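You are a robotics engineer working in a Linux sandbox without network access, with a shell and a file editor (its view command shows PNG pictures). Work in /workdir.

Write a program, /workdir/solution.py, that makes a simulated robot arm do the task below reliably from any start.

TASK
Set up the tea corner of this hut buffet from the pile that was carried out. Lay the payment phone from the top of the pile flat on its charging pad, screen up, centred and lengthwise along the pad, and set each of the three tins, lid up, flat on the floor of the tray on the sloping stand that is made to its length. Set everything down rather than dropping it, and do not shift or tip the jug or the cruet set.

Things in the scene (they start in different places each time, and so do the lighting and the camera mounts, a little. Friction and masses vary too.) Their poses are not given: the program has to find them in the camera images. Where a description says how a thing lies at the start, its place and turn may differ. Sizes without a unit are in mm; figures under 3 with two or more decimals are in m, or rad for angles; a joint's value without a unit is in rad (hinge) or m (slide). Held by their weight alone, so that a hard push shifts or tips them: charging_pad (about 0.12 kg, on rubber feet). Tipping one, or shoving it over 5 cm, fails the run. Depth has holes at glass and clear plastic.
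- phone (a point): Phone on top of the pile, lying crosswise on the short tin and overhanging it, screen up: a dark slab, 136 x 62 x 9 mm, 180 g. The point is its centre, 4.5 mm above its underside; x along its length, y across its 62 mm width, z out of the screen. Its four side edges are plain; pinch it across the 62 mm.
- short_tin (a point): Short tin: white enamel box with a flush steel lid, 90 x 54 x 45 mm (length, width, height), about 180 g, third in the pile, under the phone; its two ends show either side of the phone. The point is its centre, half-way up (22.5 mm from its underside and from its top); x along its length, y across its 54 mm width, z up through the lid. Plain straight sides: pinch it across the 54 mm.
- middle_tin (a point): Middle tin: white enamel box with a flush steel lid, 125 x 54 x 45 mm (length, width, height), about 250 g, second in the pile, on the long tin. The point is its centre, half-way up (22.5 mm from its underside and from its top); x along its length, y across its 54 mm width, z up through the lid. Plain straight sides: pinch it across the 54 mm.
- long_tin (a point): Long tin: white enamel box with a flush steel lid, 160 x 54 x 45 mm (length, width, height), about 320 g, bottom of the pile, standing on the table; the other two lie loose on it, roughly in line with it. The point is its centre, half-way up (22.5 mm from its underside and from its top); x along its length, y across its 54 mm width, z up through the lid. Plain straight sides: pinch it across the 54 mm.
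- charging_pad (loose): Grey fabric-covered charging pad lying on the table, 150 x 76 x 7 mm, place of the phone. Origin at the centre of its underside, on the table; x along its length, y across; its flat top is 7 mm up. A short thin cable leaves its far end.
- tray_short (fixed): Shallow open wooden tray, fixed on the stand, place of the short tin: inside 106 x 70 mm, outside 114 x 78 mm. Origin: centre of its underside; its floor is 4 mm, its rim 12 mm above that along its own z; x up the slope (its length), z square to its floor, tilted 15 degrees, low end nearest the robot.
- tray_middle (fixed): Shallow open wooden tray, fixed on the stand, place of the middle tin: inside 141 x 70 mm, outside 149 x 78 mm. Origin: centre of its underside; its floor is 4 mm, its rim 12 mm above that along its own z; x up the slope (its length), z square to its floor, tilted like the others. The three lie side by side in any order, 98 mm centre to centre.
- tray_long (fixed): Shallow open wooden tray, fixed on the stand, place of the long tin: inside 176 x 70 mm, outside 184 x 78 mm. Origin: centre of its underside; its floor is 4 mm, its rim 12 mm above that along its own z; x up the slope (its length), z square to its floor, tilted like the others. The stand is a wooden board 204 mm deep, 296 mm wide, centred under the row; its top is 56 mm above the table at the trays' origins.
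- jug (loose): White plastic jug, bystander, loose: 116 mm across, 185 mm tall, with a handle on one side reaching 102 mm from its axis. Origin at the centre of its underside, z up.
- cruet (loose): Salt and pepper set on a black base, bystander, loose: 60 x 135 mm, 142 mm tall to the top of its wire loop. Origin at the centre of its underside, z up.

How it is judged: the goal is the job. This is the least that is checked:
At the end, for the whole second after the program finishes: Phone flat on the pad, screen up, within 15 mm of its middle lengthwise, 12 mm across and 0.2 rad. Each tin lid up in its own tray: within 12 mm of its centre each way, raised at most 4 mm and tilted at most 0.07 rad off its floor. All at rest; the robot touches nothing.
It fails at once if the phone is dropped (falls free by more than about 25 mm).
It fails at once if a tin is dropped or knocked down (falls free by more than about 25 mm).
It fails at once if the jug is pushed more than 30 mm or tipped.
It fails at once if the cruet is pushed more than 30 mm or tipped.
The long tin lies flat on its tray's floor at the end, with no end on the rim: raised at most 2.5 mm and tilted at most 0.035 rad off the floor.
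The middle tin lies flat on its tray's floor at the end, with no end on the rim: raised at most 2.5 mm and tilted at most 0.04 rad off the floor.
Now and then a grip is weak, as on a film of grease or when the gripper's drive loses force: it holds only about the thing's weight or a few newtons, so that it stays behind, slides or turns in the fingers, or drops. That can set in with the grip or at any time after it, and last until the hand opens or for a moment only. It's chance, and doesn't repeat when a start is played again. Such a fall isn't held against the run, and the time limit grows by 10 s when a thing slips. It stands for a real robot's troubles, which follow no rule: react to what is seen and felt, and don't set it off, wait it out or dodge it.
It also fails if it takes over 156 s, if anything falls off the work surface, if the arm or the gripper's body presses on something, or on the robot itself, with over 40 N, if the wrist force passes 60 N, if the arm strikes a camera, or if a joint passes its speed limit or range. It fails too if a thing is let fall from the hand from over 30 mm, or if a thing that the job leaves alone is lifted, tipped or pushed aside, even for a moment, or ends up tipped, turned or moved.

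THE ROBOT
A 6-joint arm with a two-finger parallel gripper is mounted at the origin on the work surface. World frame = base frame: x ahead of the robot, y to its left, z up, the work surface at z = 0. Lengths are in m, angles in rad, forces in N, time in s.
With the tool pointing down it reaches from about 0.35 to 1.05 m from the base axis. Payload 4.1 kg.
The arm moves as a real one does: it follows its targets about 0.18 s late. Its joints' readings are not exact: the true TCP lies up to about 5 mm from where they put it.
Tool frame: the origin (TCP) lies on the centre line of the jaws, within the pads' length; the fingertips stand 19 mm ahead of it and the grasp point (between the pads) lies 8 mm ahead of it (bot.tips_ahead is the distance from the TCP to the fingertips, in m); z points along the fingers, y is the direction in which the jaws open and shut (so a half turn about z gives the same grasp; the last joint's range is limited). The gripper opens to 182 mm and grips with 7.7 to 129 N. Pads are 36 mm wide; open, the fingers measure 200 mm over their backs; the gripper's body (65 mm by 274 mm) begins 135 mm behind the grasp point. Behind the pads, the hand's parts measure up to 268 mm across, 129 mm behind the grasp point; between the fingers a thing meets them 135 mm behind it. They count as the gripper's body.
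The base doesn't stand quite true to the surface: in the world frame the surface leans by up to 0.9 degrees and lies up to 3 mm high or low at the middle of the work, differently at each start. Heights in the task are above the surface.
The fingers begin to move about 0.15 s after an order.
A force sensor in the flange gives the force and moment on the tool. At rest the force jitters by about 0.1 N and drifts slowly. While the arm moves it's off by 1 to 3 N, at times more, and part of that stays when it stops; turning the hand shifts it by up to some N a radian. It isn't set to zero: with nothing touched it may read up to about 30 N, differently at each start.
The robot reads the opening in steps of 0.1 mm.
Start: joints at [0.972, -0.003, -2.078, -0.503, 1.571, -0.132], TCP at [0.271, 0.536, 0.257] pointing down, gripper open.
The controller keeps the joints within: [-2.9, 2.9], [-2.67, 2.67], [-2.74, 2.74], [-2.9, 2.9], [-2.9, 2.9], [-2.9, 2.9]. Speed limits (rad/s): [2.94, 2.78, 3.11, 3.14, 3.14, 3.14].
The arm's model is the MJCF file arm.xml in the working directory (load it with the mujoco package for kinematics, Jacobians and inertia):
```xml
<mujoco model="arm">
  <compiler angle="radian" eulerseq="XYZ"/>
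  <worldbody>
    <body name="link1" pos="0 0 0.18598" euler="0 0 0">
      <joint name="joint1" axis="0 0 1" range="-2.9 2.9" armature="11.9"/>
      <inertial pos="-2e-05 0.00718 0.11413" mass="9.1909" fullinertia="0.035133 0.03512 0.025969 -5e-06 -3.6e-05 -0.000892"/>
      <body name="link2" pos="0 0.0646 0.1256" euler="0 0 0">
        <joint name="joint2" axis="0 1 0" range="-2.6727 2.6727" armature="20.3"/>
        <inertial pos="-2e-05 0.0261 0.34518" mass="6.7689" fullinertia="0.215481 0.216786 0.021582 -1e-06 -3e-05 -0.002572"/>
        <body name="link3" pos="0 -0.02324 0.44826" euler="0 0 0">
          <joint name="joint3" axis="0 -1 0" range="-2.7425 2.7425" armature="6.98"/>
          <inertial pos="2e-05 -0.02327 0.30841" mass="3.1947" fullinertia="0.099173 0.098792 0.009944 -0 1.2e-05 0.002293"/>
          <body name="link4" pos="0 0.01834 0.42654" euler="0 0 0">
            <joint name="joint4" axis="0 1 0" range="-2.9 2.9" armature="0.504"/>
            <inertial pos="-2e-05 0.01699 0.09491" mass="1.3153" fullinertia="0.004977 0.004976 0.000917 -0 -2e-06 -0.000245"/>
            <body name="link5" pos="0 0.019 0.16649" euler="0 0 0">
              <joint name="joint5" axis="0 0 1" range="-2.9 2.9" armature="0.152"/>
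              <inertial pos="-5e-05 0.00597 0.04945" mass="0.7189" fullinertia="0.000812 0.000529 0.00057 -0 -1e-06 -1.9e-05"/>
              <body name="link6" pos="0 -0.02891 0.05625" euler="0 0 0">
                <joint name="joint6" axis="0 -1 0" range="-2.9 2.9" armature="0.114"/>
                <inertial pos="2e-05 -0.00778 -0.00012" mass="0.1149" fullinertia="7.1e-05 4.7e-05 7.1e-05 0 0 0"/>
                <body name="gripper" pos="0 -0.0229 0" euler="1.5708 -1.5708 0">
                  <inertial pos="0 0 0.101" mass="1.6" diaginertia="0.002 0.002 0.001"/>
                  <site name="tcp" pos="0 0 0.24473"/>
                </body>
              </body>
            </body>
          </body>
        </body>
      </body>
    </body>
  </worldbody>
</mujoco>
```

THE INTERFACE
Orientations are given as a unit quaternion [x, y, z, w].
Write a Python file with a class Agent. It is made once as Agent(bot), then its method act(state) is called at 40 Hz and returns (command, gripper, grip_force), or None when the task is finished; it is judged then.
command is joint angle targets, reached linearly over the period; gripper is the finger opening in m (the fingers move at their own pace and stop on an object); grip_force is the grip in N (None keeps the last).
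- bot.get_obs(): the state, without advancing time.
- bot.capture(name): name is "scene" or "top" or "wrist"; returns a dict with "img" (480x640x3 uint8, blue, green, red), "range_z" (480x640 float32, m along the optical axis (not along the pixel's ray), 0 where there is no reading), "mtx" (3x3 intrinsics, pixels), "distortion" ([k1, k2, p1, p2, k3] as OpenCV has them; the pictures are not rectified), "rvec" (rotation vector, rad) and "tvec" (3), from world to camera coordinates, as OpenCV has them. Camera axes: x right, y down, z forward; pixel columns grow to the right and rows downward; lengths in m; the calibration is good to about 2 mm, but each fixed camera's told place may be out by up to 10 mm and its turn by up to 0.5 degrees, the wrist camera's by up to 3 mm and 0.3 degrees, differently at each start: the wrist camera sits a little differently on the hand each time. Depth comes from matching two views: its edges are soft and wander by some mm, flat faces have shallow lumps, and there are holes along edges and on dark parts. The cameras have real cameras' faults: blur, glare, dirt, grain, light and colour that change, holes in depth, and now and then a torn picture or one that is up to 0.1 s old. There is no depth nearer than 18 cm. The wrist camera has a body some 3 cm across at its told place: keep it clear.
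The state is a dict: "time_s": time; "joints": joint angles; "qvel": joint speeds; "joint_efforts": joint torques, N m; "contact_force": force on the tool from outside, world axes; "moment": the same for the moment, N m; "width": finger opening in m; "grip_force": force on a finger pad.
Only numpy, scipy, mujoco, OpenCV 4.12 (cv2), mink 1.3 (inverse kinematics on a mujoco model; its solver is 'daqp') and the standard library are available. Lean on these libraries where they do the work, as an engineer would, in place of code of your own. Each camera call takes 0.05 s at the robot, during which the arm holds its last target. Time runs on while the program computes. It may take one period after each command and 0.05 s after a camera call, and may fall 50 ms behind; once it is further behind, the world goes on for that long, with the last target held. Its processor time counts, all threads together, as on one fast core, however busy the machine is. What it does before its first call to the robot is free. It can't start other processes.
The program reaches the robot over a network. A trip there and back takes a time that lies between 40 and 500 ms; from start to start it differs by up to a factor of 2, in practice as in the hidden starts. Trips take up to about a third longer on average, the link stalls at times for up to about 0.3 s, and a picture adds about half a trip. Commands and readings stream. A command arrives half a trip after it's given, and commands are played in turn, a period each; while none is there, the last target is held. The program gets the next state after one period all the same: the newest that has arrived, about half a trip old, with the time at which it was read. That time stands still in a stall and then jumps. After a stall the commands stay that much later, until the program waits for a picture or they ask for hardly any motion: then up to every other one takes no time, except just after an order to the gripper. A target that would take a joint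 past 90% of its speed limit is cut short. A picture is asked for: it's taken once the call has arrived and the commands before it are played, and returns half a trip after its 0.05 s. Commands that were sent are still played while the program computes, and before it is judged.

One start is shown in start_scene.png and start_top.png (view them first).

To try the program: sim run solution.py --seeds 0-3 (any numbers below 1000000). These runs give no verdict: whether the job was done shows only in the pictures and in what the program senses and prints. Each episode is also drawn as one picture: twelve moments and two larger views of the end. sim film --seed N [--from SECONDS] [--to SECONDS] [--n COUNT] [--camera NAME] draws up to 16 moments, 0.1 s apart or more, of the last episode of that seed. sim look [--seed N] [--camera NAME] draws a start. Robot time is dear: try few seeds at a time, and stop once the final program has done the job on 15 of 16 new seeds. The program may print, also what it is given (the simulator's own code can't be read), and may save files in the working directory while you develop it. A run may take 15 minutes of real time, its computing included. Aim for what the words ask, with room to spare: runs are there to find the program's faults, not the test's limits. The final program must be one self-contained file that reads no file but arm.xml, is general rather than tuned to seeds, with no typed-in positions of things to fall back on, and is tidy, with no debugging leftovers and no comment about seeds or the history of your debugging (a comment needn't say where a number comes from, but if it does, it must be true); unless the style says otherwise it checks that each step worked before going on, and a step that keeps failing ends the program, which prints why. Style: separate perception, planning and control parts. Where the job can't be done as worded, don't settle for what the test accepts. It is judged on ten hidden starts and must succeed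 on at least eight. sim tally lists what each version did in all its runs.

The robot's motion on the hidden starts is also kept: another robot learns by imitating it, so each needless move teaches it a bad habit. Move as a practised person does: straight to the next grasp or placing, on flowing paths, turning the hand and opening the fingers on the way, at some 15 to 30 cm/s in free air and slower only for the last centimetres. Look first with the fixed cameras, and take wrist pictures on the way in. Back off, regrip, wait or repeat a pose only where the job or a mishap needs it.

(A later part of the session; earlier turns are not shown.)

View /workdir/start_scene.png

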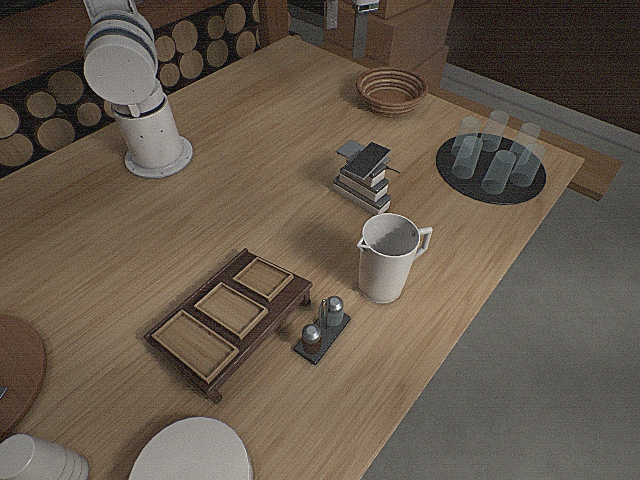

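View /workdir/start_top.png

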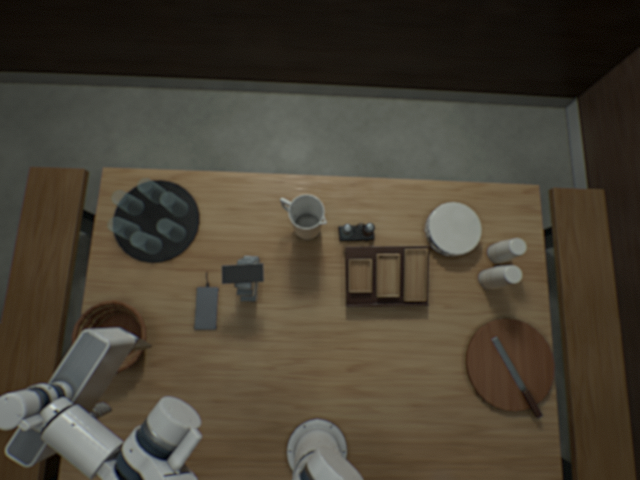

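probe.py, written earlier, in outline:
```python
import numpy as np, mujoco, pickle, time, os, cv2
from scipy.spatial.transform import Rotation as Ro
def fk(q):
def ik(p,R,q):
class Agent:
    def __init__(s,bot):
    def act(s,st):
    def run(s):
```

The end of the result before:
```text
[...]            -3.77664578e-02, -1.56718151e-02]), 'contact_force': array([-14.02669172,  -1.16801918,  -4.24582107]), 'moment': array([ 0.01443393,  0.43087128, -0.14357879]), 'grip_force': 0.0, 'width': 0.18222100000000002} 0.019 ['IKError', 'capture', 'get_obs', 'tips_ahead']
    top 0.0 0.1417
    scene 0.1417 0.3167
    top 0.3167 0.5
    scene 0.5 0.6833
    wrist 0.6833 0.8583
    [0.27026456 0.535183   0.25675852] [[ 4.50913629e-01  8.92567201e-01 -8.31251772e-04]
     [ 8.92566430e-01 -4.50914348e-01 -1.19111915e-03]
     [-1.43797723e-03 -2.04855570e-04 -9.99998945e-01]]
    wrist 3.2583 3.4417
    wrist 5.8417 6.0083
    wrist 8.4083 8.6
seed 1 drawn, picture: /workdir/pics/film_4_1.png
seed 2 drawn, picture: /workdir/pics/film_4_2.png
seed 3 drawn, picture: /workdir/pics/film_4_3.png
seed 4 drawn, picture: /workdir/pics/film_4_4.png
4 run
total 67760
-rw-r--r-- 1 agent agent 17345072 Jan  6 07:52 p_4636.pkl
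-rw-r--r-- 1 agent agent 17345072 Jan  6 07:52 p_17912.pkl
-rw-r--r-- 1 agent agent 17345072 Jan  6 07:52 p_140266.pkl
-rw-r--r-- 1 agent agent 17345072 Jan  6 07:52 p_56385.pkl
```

```bash
cd /workdir; cd data; mv p_17912.pkl p1.pkl; mv p_4636.pkl p2.pkl; mv p_56385.pkl p3.pkl; mv p_140266.pkl p4.pkl; cd ..; cat > v.py <<'E'
import pickle,numpy as np,cv2,sys
from probe import fk
np.set_printoptions(precision=4,suppress=True)
def cloud(c):
    u,v=np.meshgrid(np.arange(640.),np.arange(480.))
    n=cv2.undistortPoints(np.stack([u,v],-1).reshape(-1,1,2),np.array(c['mtx']),np.array(c['distortion'])).reshape(480,640,2)
    P=np.dstack([n,np.ones((480,640))])*c['range_z'][...,None]
    R=cv2.Rodrigues(np.array(c['rvec']))[0]
    return (P-np.ravel(c['tvec']))@R
if __name__=='__main__':
  for s in (1,2,3,4):
    D,log=pickle.load(open(f'data/p{s}.pkl','rb'))
    rows=[]
    for i,(n,c,o) in enumerate(D):
        R=cv2.Rodrigues(np.array(c['rvec']))[0]; C=-R.T@np.ravel(c['tvec'])
        if n=='wrist':
            p,T=fk(o['joints']); print(s,n,T.T@(C-p),(T.T@R.T).ravel())
        if i in(0,1,4): print(s,n,C,c['mtx'].ravel(),c['distortion'],list(c))
        if i in (0,1,5,6,7):
            z=cloud(c)[...,2]; im=cv2.applyColorMap(np.clip((z+.02)/.2*255,0,255).astype('u1'),cv2.COLORMAP_TURBO); im[c['range_z']==0]=0
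            rows.append(np.vstack([c['img'],im]))
    cv2.imwrite(f'a{s}.png',np.hstack(rows[:2]));cv2.imwrite(f'b{s}.png',np.hstack(rows[2:]))
E
python v.py
```

View /workdir/a1.png

View /workdir/b1.png

View /workdir/b2.png

View /workdir/pics/film_4_1.png

```text
1 top [0.4452 0.0319 1.2243] [337.1429   0.     324.3571   0.     337.1429 258.0714   0.       0.
   1.    ] [-0.015  0.     0.     0.     0.   ] ['img', 'range_z', 'mtx', 'distortion', 'rvec', 'tvec']
1 scene [ 1.0337 -0.4512  0.7985] [415.0733   0.     319.5      0.     415.0733 239.5      0.       0.
   1.    ] [-0.  0.  0.  0.  0.] ['img', 'range_z', 'mtx', 'distortion', 'rvec', 'tvec']
1 wrist [ 0.0664  0.0145 -0.225 ] [ 0.0005 -0.9826 -0.1858  1.      0.0003  0.0012 -0.0011 -0.1858  0.9826]
1 wrist [0.3133 0.5881 0.4817] [489.59   0.   316.41   0.   489.59 217.19   0.     0.     1.  ] [0. 0. 0. 0. 0.] ['img', 'range_z', 'mtx', 'distortion', 'rvec', 'tvec']
1 wrist [ 0.0664  0.0144 -0.225 ] [ 0.0007 -0.9826 -0.1858  1.      0.0005  0.0012 -0.0011 -0.1858  0.9826]
1 wrist [ 0.0663  0.0144 -0.2249] [ 0.0006 -0.9825 -0.186   1.      0.0004  0.0011 -0.001  -0.186   0.9825]
1 wrist [ 0.0663  0.0145 -0.2251] [ 0.0005 -0.9826 -0.1858  1.      0.0003  0.0012 -0.0011 -0.1858  0.9826]
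2 top [ 0.4281 -0.0124  1.2262] [337.1429   0.     324.3571   0.     337.1429 258.0714   0.       0.
   1.    ] [-0.015  0.     0.     0.     0.   ] ['img', 'range_z', 'mtx', 'distortion', 'rvec', 'tvec']
2 scene [ 1.007  -0.4526  0.7924] [415.0733   0.     319.5      0.     415.0733 239.5      0.       0.
   1.    ] [-0.  0.  0.  0.  0.] ['img', 'range_z', 'mtx', 'distortion', 'rvec', 'tvec']
2 wrist [ 0.0664  0.0145 -0.225 ] [ 0.0005 -0.9826 -0.1858  1.      0.0003  0.0012 -0.0011 -0.1858  0.9826]
2 wrist [0.3133 0.5881 0.4817] [489.59   0.   316.41   0.   489.59 217.19   0.     0.     1.  ] [0. 0. 0. 0. 0.] ['img', 'range_z', 'mtx', 'distortion', 'rvec', 'tvec']
2 wrist [ 0.0663  0.0144 -0.225 ] [ 0.0008 -0.9826 -0.1858  1.      0.0005  0.0012 -0.0011 -0.1858  0.9826]
2 wrist [ 0.0663  0.0144 -0.2249] [ 0.0006 -0.9825 -0.186   1.      0.0004  0.0011 -0.001  -0.186   0.9825]
2 wrist [ 0.0663  0.0145 -0.2251] [ 0.0005 -0.9826 -0.1858  1.      0.0003  0.0012 -0.0011 -0.1858  0.9826]
3 top [ 0.4411 -0.0083  1.2543] [337.1429   0.     324.3571   0.     337.1429 258.0714   0.       0.
   1.    ] [-0.015  0.     0.     0.     0.   ] ['img', 'range_z', 'mtx', 'distortion', 'rvec', 'tvec']
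3 scene [ 1.0155 -0.4471  0.7991] [415.0733   0.     319.5      0.     415.0733 239.5      0.       0.
   1.    ] [-0.  0.  0.  0.  0.] ['img', 'range_z', 'mtx', 'distortion', 'rvec', 'tvec']
3 wrist [ 0.0664  0.0145 -0.225 ] [ 0.0005 -0.9826 -0.1859  1.      0.0003  0.0012 -0.0011 -0.1859  0.9826]
3 wrist [0.3133 0.5881 0.4816] [489.59   0.   316.41   0.   489.59 217.19   0.     0.     1.  ] [0. 0. 0. 0. 0.] ['img', 'range_z', 'mtx', 'distortion', 'rvec', 'tvec']
3 wrist [ 0.0664  0.0144 -0.225 ] [ 0.0007 -0.9826 -0.1858  1.      0.0005  0.0012 -0.0011 -0.1858  0.9826]
3 wrist [ 0.0663  0.0144 -0.2249] [ 0.0006 -0.9826 -0.186   1.      0.0004  0.0011 -0.001  -0.186   0.9826]
3 wrist [ 0.0663  0.0145 -0.225 ] [ 0.0005 -0.9826 -0.1858  1.      0.0003  0.0012 -0.0011 -0.1858  0.9826]
4 top [0.4585 0.0045 1.2486] [337.1429   0.     324.3571   0.     337.1429 258.0714   0.       0.
   1.    ] [-0.015  0.     0.     0.     0.   ] ['img', 'range_z', 'mtx', 'distortion', 'rvec', 'tvec']
4 scene [ 1.0575 -0.4521  0.7962] [415.0733   0.     319.5      0.     415.0733 239.5      0.       0.
   1.    ] [-0.  0.  0.  0.  0.] ['img', 'range_z', 'mtx', 'distortion', 'rvec', 'tvec']
4 wrist [ 0.0664  0.0145 -0.225 ] [ 0.0005 -0.9826 -0.1859  1.      0.0003  0.0012 -0.0011 -0.1859  0.9826]
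4 wrist [0.3133 0.5881 0.4817] [489.59   0.   316.41   0.   489.59 217.19   0.     0.     1.  ] [0. 0. 0. 0. 0.] ['img', 'range_z', 'mtx', 'distortion', 'rvec', 'tvec']
4 wrist [ 0.0664  0.0144 -0.225 ] [ 0.0007 -0.9826 -0.1858  1.      0.0005  0.0012 -0.0011 -0.1858  0.9826]
4 wrist [ 0.0663  0.0143 -0.2248] [ 0.0001 -0.9825 -0.1861  1.     -0.0001  0.0009 -0.0009 -0.1861  0.9825]
4 wrist [ 0.0663  0.0145 -0.2251] [ 0.0005 -0.9826 -0.1857  1.      0.0003  0.0012 -0.0012 -0.1857  0.9826]
```

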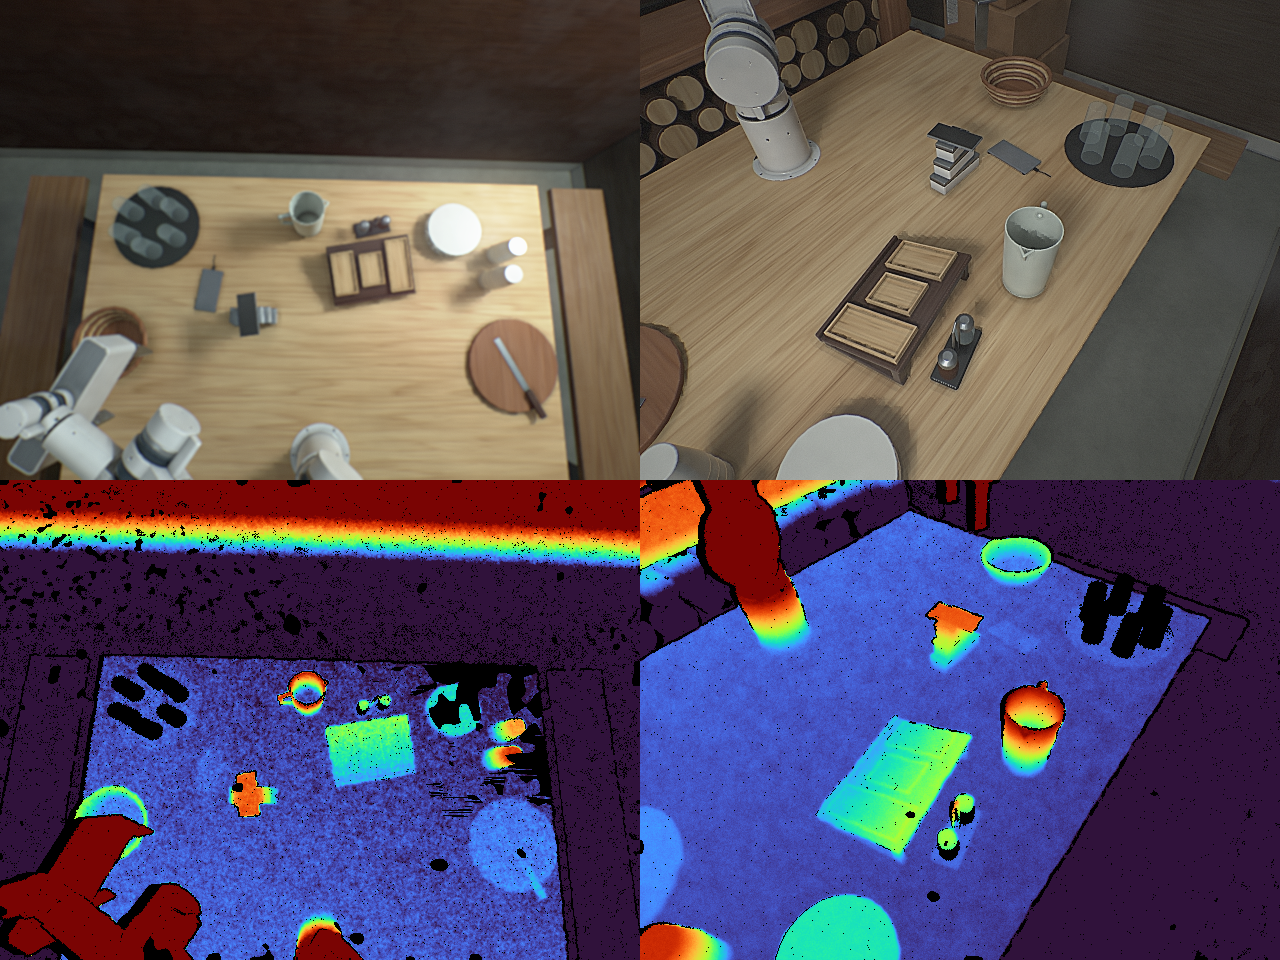

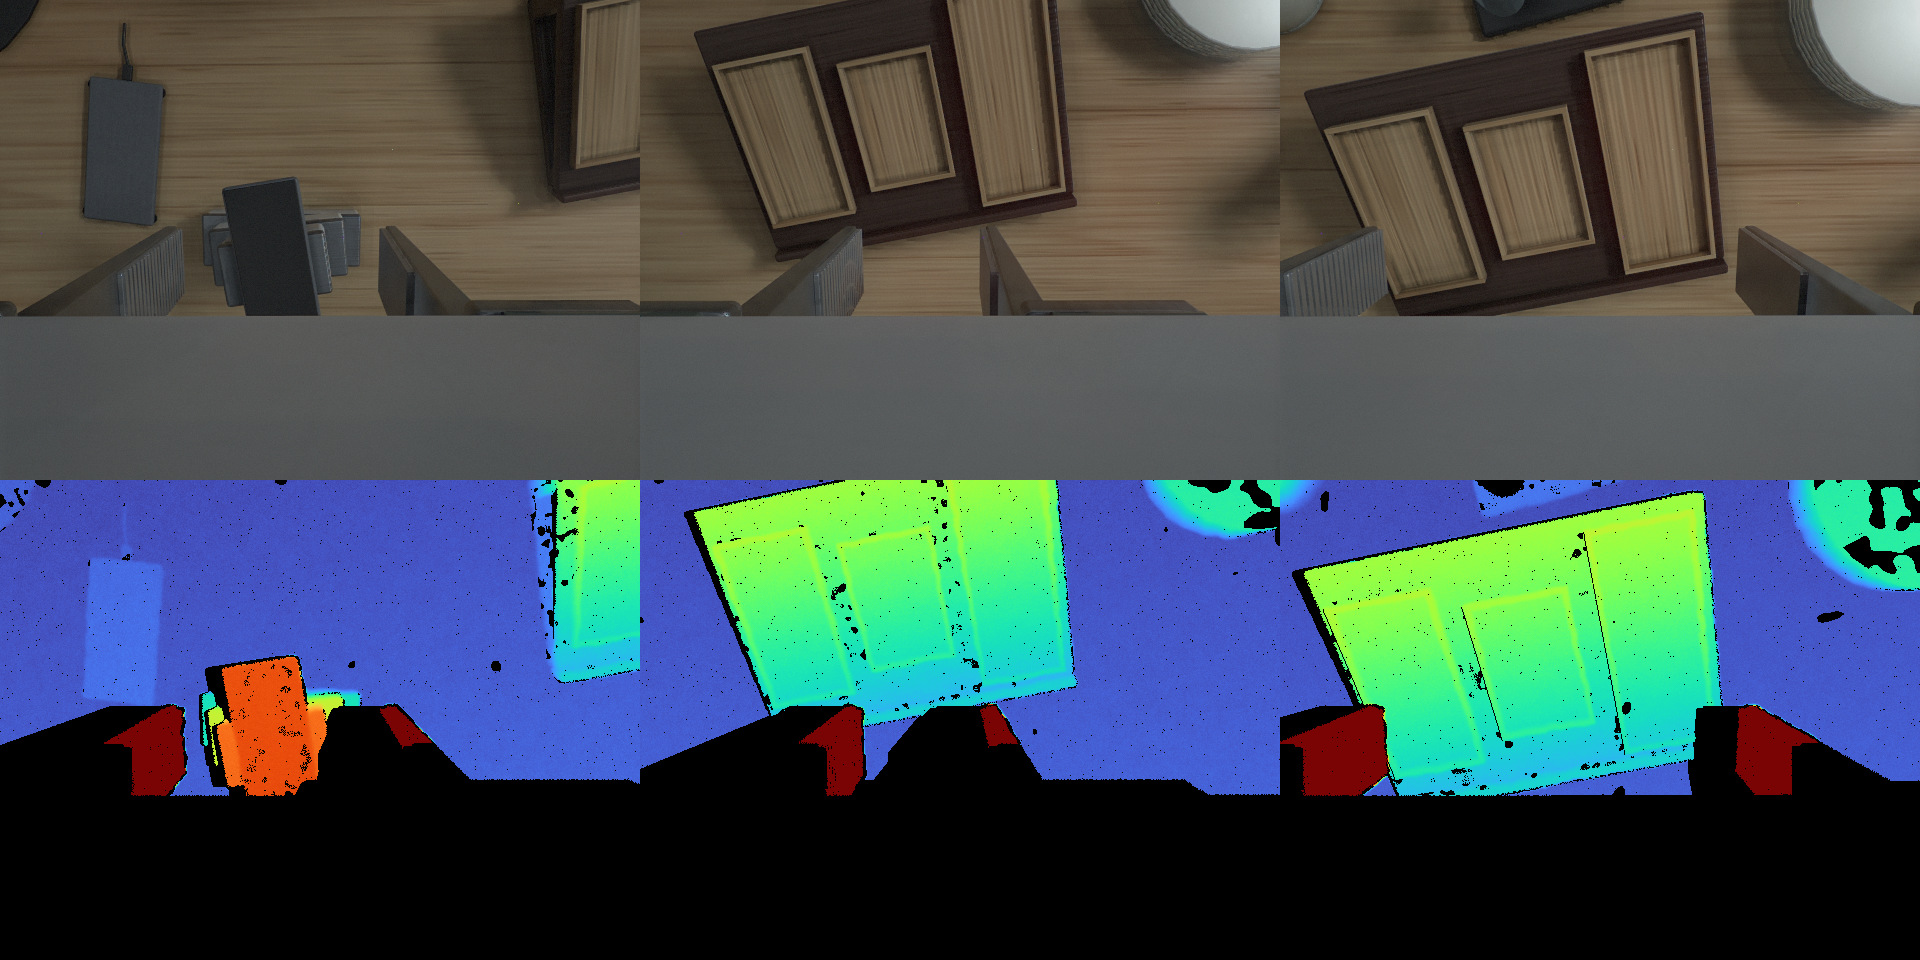

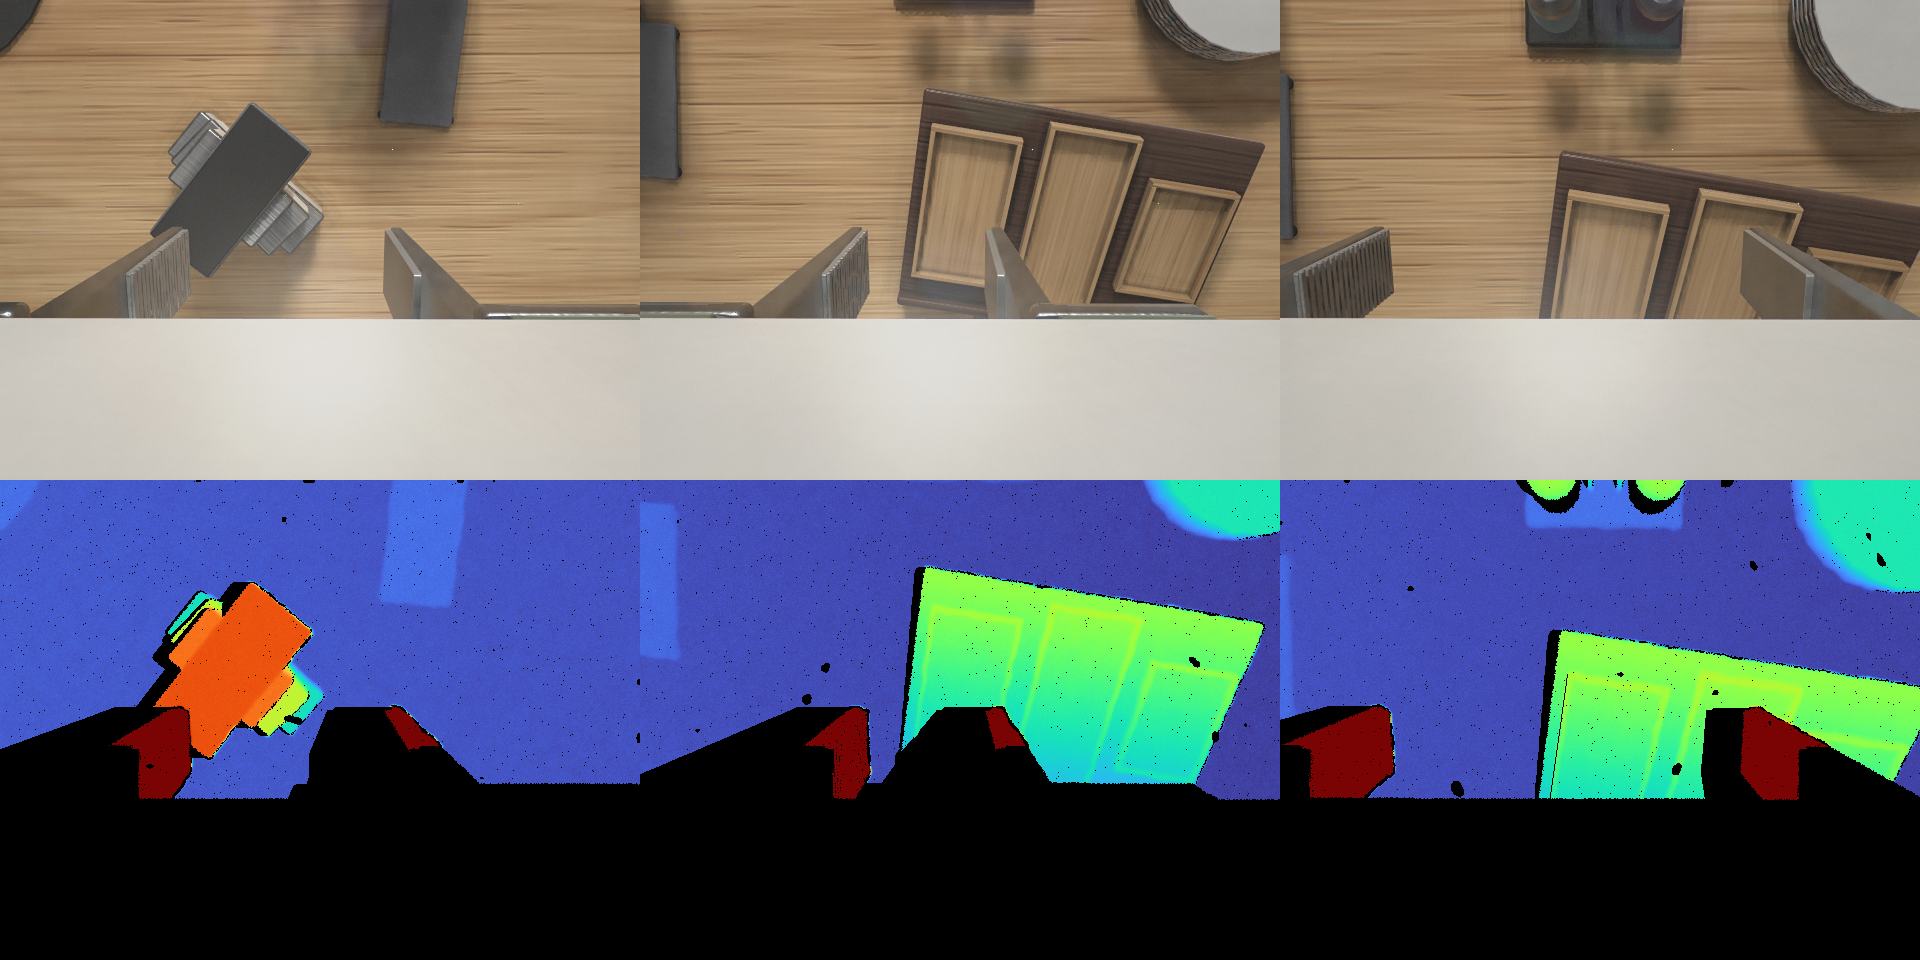

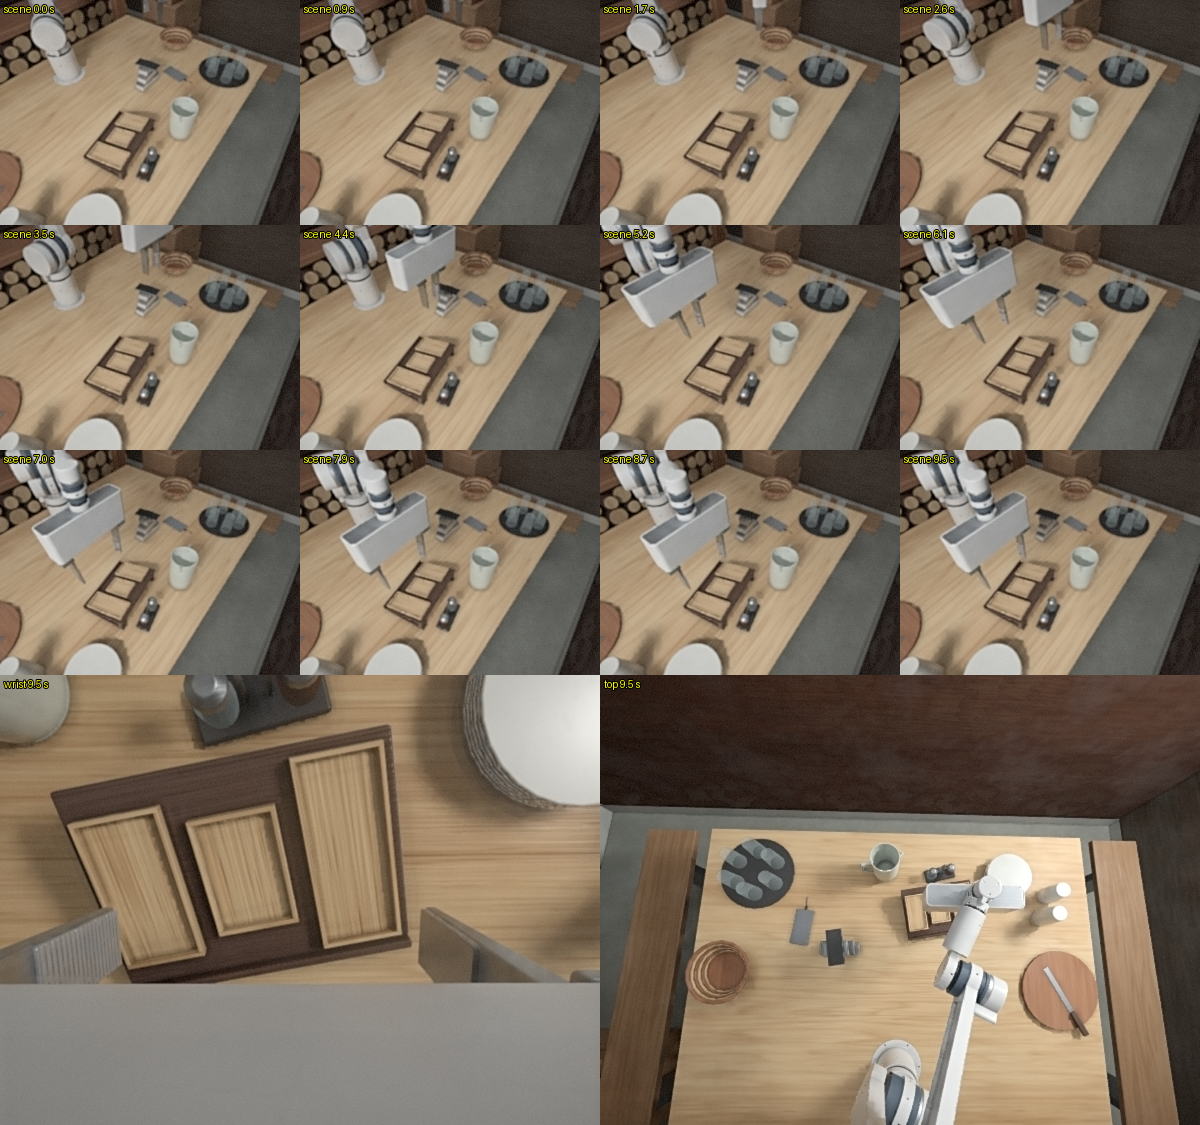

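```bash
cd /workdir; cat > v2.py <<'E'
from v import *
def plane(P):
    w=np.ones(len(P),bool); w=abs(P[:,2]-np.median(P[:,2]))<.02
    for t in (.01,.006,.004,.003):
        A=np.c_[P[:,:2],np.ones(len(P))]; k=np.linalg.lstsq(A[w],P[w,2],rcond=None)[0]; r=P[:,2]-A@k; w=abs(r)<t
    return k,1.48*np.median(abs(r[abs(r)<.02]))
ims=[]
for s in (1,2,3,4):
    D,log=pickle.load(open(f'data/p{s}.pkl','rb'))
    for i in (0,1,5,6,7):
        n,c,o=D[i]; X=cloud(c); ok=(c['range_z']>0)&(X[...,0]>.3)&(X[...,0]<.85)&(abs(X[...,1])<.45)
        k,sd=plane(X[ok&(abs(X[...,2])<.03)]); h=X[...,2]-X[...,:2]@k[:2]-k[2]
        ph=ok&(h>.139)&(h<.15)&(X[...,1]>.08)&(X[...,0]<.72)
        print(s,n,k[:2],round(k@[.6,0,1],4),round(sd,4),np.median(h[ph]) if ph.sum()>100 else '', np.median(X[ph],0) if ph.sum()>100 else '')
        if i==6:
            st=ok&(h>.03)&(h<.1)&(X[...,1]>-.37)&(X[...,0]<.76); P=X[st]; A=np.c_[P[:,:2],np.ones(len(P))]; k=np.linalg.lstsq(A,P[:,2],rcond=None)[0]; print('  slope',np.degrees(np.arctan(np.hypot(*k[:2]))))
            r=X[...,2]-X[...,:2]@k[:2]-k[2]; im=cv2.applyColorMap(np.clip((r+.008)/.02*255,0,255).astype('u1'),cv2.COLORMAP_TURBO); im[c['range_z']==0]=0; ims.append(np.hstack([im[:320],c['img'][:320]]))
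cv2.imwrite('m.png',np.vstack(ims))
for st,c in log[0:100:3]:
    print(round(st['time_s'],3),c[0][[0,5]],st['joints'][[0,5]],round(st['width'],4),st['contact_force'])
print(log[-2][1][0]-log[-2][0]['joints'])
E
python v2.py
```

View /workdir/m.png

View /workdir/a4.png

```text
1 top [-0.0127  0.0069] -0.0069 0.0053 0.14357913785912294 [0.4488 0.2459 0.1402]
1 scene [-0.0107  0.0029] -0.0037 0.0022 0.14306088542090695 [0.4714 0.234  0.1414]
1 wrist [-0.0189 -0.0024] -0.0009 0.0012 0.14322471009074522 [0.4717 0.2429 0.1442]
1 wrist [-0.0181 -0.0006] -0.0009 0.001  
  slope 13.155935326399186
1 wrist [-0.0184 -0.0009] -0.0003 0.001  
2 top [0.0043 0.0126] 0.0079 0.0051 0.14334145172377782 [0.5258 0.2777 0.1544]
2 scene [0.0008 0.0172] -0.0012 0.0021 0.14483332214988542 [0.5192 0.2749 0.1484]
2 wrist [-0.0007  0.0042] -0.0016 0.0011 0.14340575155358634 [0.5189 0.2703 0.143 ]
2 wrist [-0.0014  0.0076] -0.0032 0.0011  
  slope 13.9813547047476
2 wrist [-0.0017  0.0073] -0.0029 0.001  
3 top [ 0.0123 -0.0021] 0.0049 0.0055 0.14363718342165788 [0.5211 0.2324 0.1471]
3 scene [0.0159 0.0018] -0.0095 0.0022 0.1442111265412598 [0.5266 0.2282 0.134 ]
3 wrist [0.01   0.0032] -0.0056 0.0012 0.144161790970507 [0.5212 0.2416 0.1385]
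3 wrist [0.0087 0.0057] -0.0051 0.001  
  slope 10.11589802228524
3 wrist [0.0088 0.0056] -0.0044 0.0009  
4 top [-0.0103 -0.0006] -0.0059 0.0054 0.14356801911179157 [0.666  0.1761 0.1368]
4 scene [-0.0147 -0.0037] 0.011 0.002 0.14358888624695842 [0.668  0.1678 0.153 ]
4 wrist [-0.0136 -0.006 ] -0.0031 0.0012 0.14432316293262332 [0.635  0.1651 0.1398]
4 wrist [-0.0149 -0.0028] -0.0032 0.001  
  slope 14.060282039804019
4 wrist [-0.0147 -0.0029] -0.0024 0.0009  
0.0 [ 0.9715 -0.1315] [ 0.9715 -0.1315] 0.1822 [-14.0267  -1.168   -4.2458]
0.933 [ 0.9707 -0.131 ] [ 0.9715 -0.1315] 0.1822 [-14.067   -1.0384  -4.1983]
1.008 [ 0.9674 -0.1292] [ 0.9715 -0.1315] 0.1822 [-14.036   -0.9901  -4.0914]
1.083 [ 0.9602 -0.1251] [ 0.9715 -0.1315] 0.1822 [-14.2656  -0.9147  -4.181 ]
1.158 [ 0.9483 -0.1182] [ 0.9715 -0.1315] 0.1737 [-14.1311  -1.4372  -4.1449]
1.233 [ 0.9309 -0.1083] [ 0.9715 -0.1315] 0.1571 [-14.0677  -1.2595  -4.2966]
1.308 [ 0.9078 -0.0951] [ 0.9689 -0.1286] 0.1387 [-14.984   -0.0141  -4.5193]
1.383 [ 0.8792 -0.0787] [ 0.9601 -0.1227] 0.1201 [-14.5856   0.4108  -5.5574]
1.458 [ 0.8452 -0.0592] [ 0.9455 -0.1143] 0.1049 [-14.0296   0.1865  -5.1083]
1.533 [ 0.8065 -0.0371] [ 0.9253 -0.1031] 0.101 [-15.3519  -0.8092  -5.2724]
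1.608 [ 0.7638 -0.0126] [ 0.9    -0.0891] 0.1002 [-15.1263  -0.7967  -3.9523]
1.683 [0.7179 0.0136] [ 0.8702 -0.0722] 0.1001 [-15.3392   0.4646  -4.4634]
1.758 [0.6699 0.0411] [ 0.8359 -0.0525] 0.1 [-14.1117  -0.1382  -5.5572]
1.833 [0.6207 0.0692] [ 0.7972 -0.0302] 0.1 [-13.7097   1.7504  -4.2836]
1.908 [0.5716 0.0973] [ 0.7546 -0.0059] 0.1 [-13.8893   1.3333  -4.9045]
1.983 [0.5235 0.1248] [0.7092 0.0201] 0.1 [-13.9637   2.0939  -3.107 ]
2.058 [0.4777 0.1511] [0.6617 0.0471] 0.1 [-13.5684   2.3712  -2.7732]
2.133 [0.4349 0.1755] [0.6133 0.0746] 0.1 [-15.337    3.1192  -3.1803]
2.208 [0.3962 0.1977] [0.5651 0.102 ] 0.1 [-15.5102   2.9146  -3.0126]
2.283 [0.3623 0.2171] [0.518  0.1287] 0.1 [-14.8847   2.6259  -4.0719]
2.358 [0.3336 0.2335] [0.4731 0.154 ] 0.1 [-13.6926   1.8607  -4.6393]
2.433 [0.3106 0.2467] [0.4315 0.1775] 0.1 [-14.2615   2.7626  -4.2975]
2.508 [0.2932 0.2566] [0.3938 0.1986] 0.1 [-14.7358   2.2598  -4.2828]
2.583 [0.2812 0.2635] [0.3609 0.2171] 0.1 [-14.0363   3.1984  -4.1748]
2.658 [0.274  0.2676] [0.3331 0.2327] 0.1 [-13.9301   3.4237  -3.3851]
2.733 [0.2707 0.2695] [0.3108 0.2452] 0.1 [-13.4199   4.0851  -3.6201]
2.808 [0.2699 0.2699] [0.2941 0.2547] 0.1 [-14.0477   3.9382  -3.9833]
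2.883 [0.2699 0.2699] [0.2827 0.2614] 0.1 [-14.693    4.8336  -3.9651]
2.958 [0.2699 0.2699] [0.2759 0.2655] 0.1 [-14.0189   5.1281  -4.3788]
3.033 [0.2699 0.2699] [0.2726 0.2678] 0.1 [-14.5725   4.687   -4.3339]
3.108 [0.2699 0.2699] [0.2713 0.2689] 0.1 [-14.1318   4.8012  -3.9927]
3.183 [0.2699 0.2699] [0.2709 0.2695] 0.1 [-13.9738   5.2438  -3.7929]
3.258 [0.2699 0.2699] [0.2707 0.2697] 0.1 [-13.5876   4.7701  -4.5375]
3.517 [0.2691 0.2691] [0.2703 0.2699] 0.1 [-14.0766   5.0779  -4.2537]
[ 0.      0.0004  0.     -0.0001 -0.      0.    ]
```

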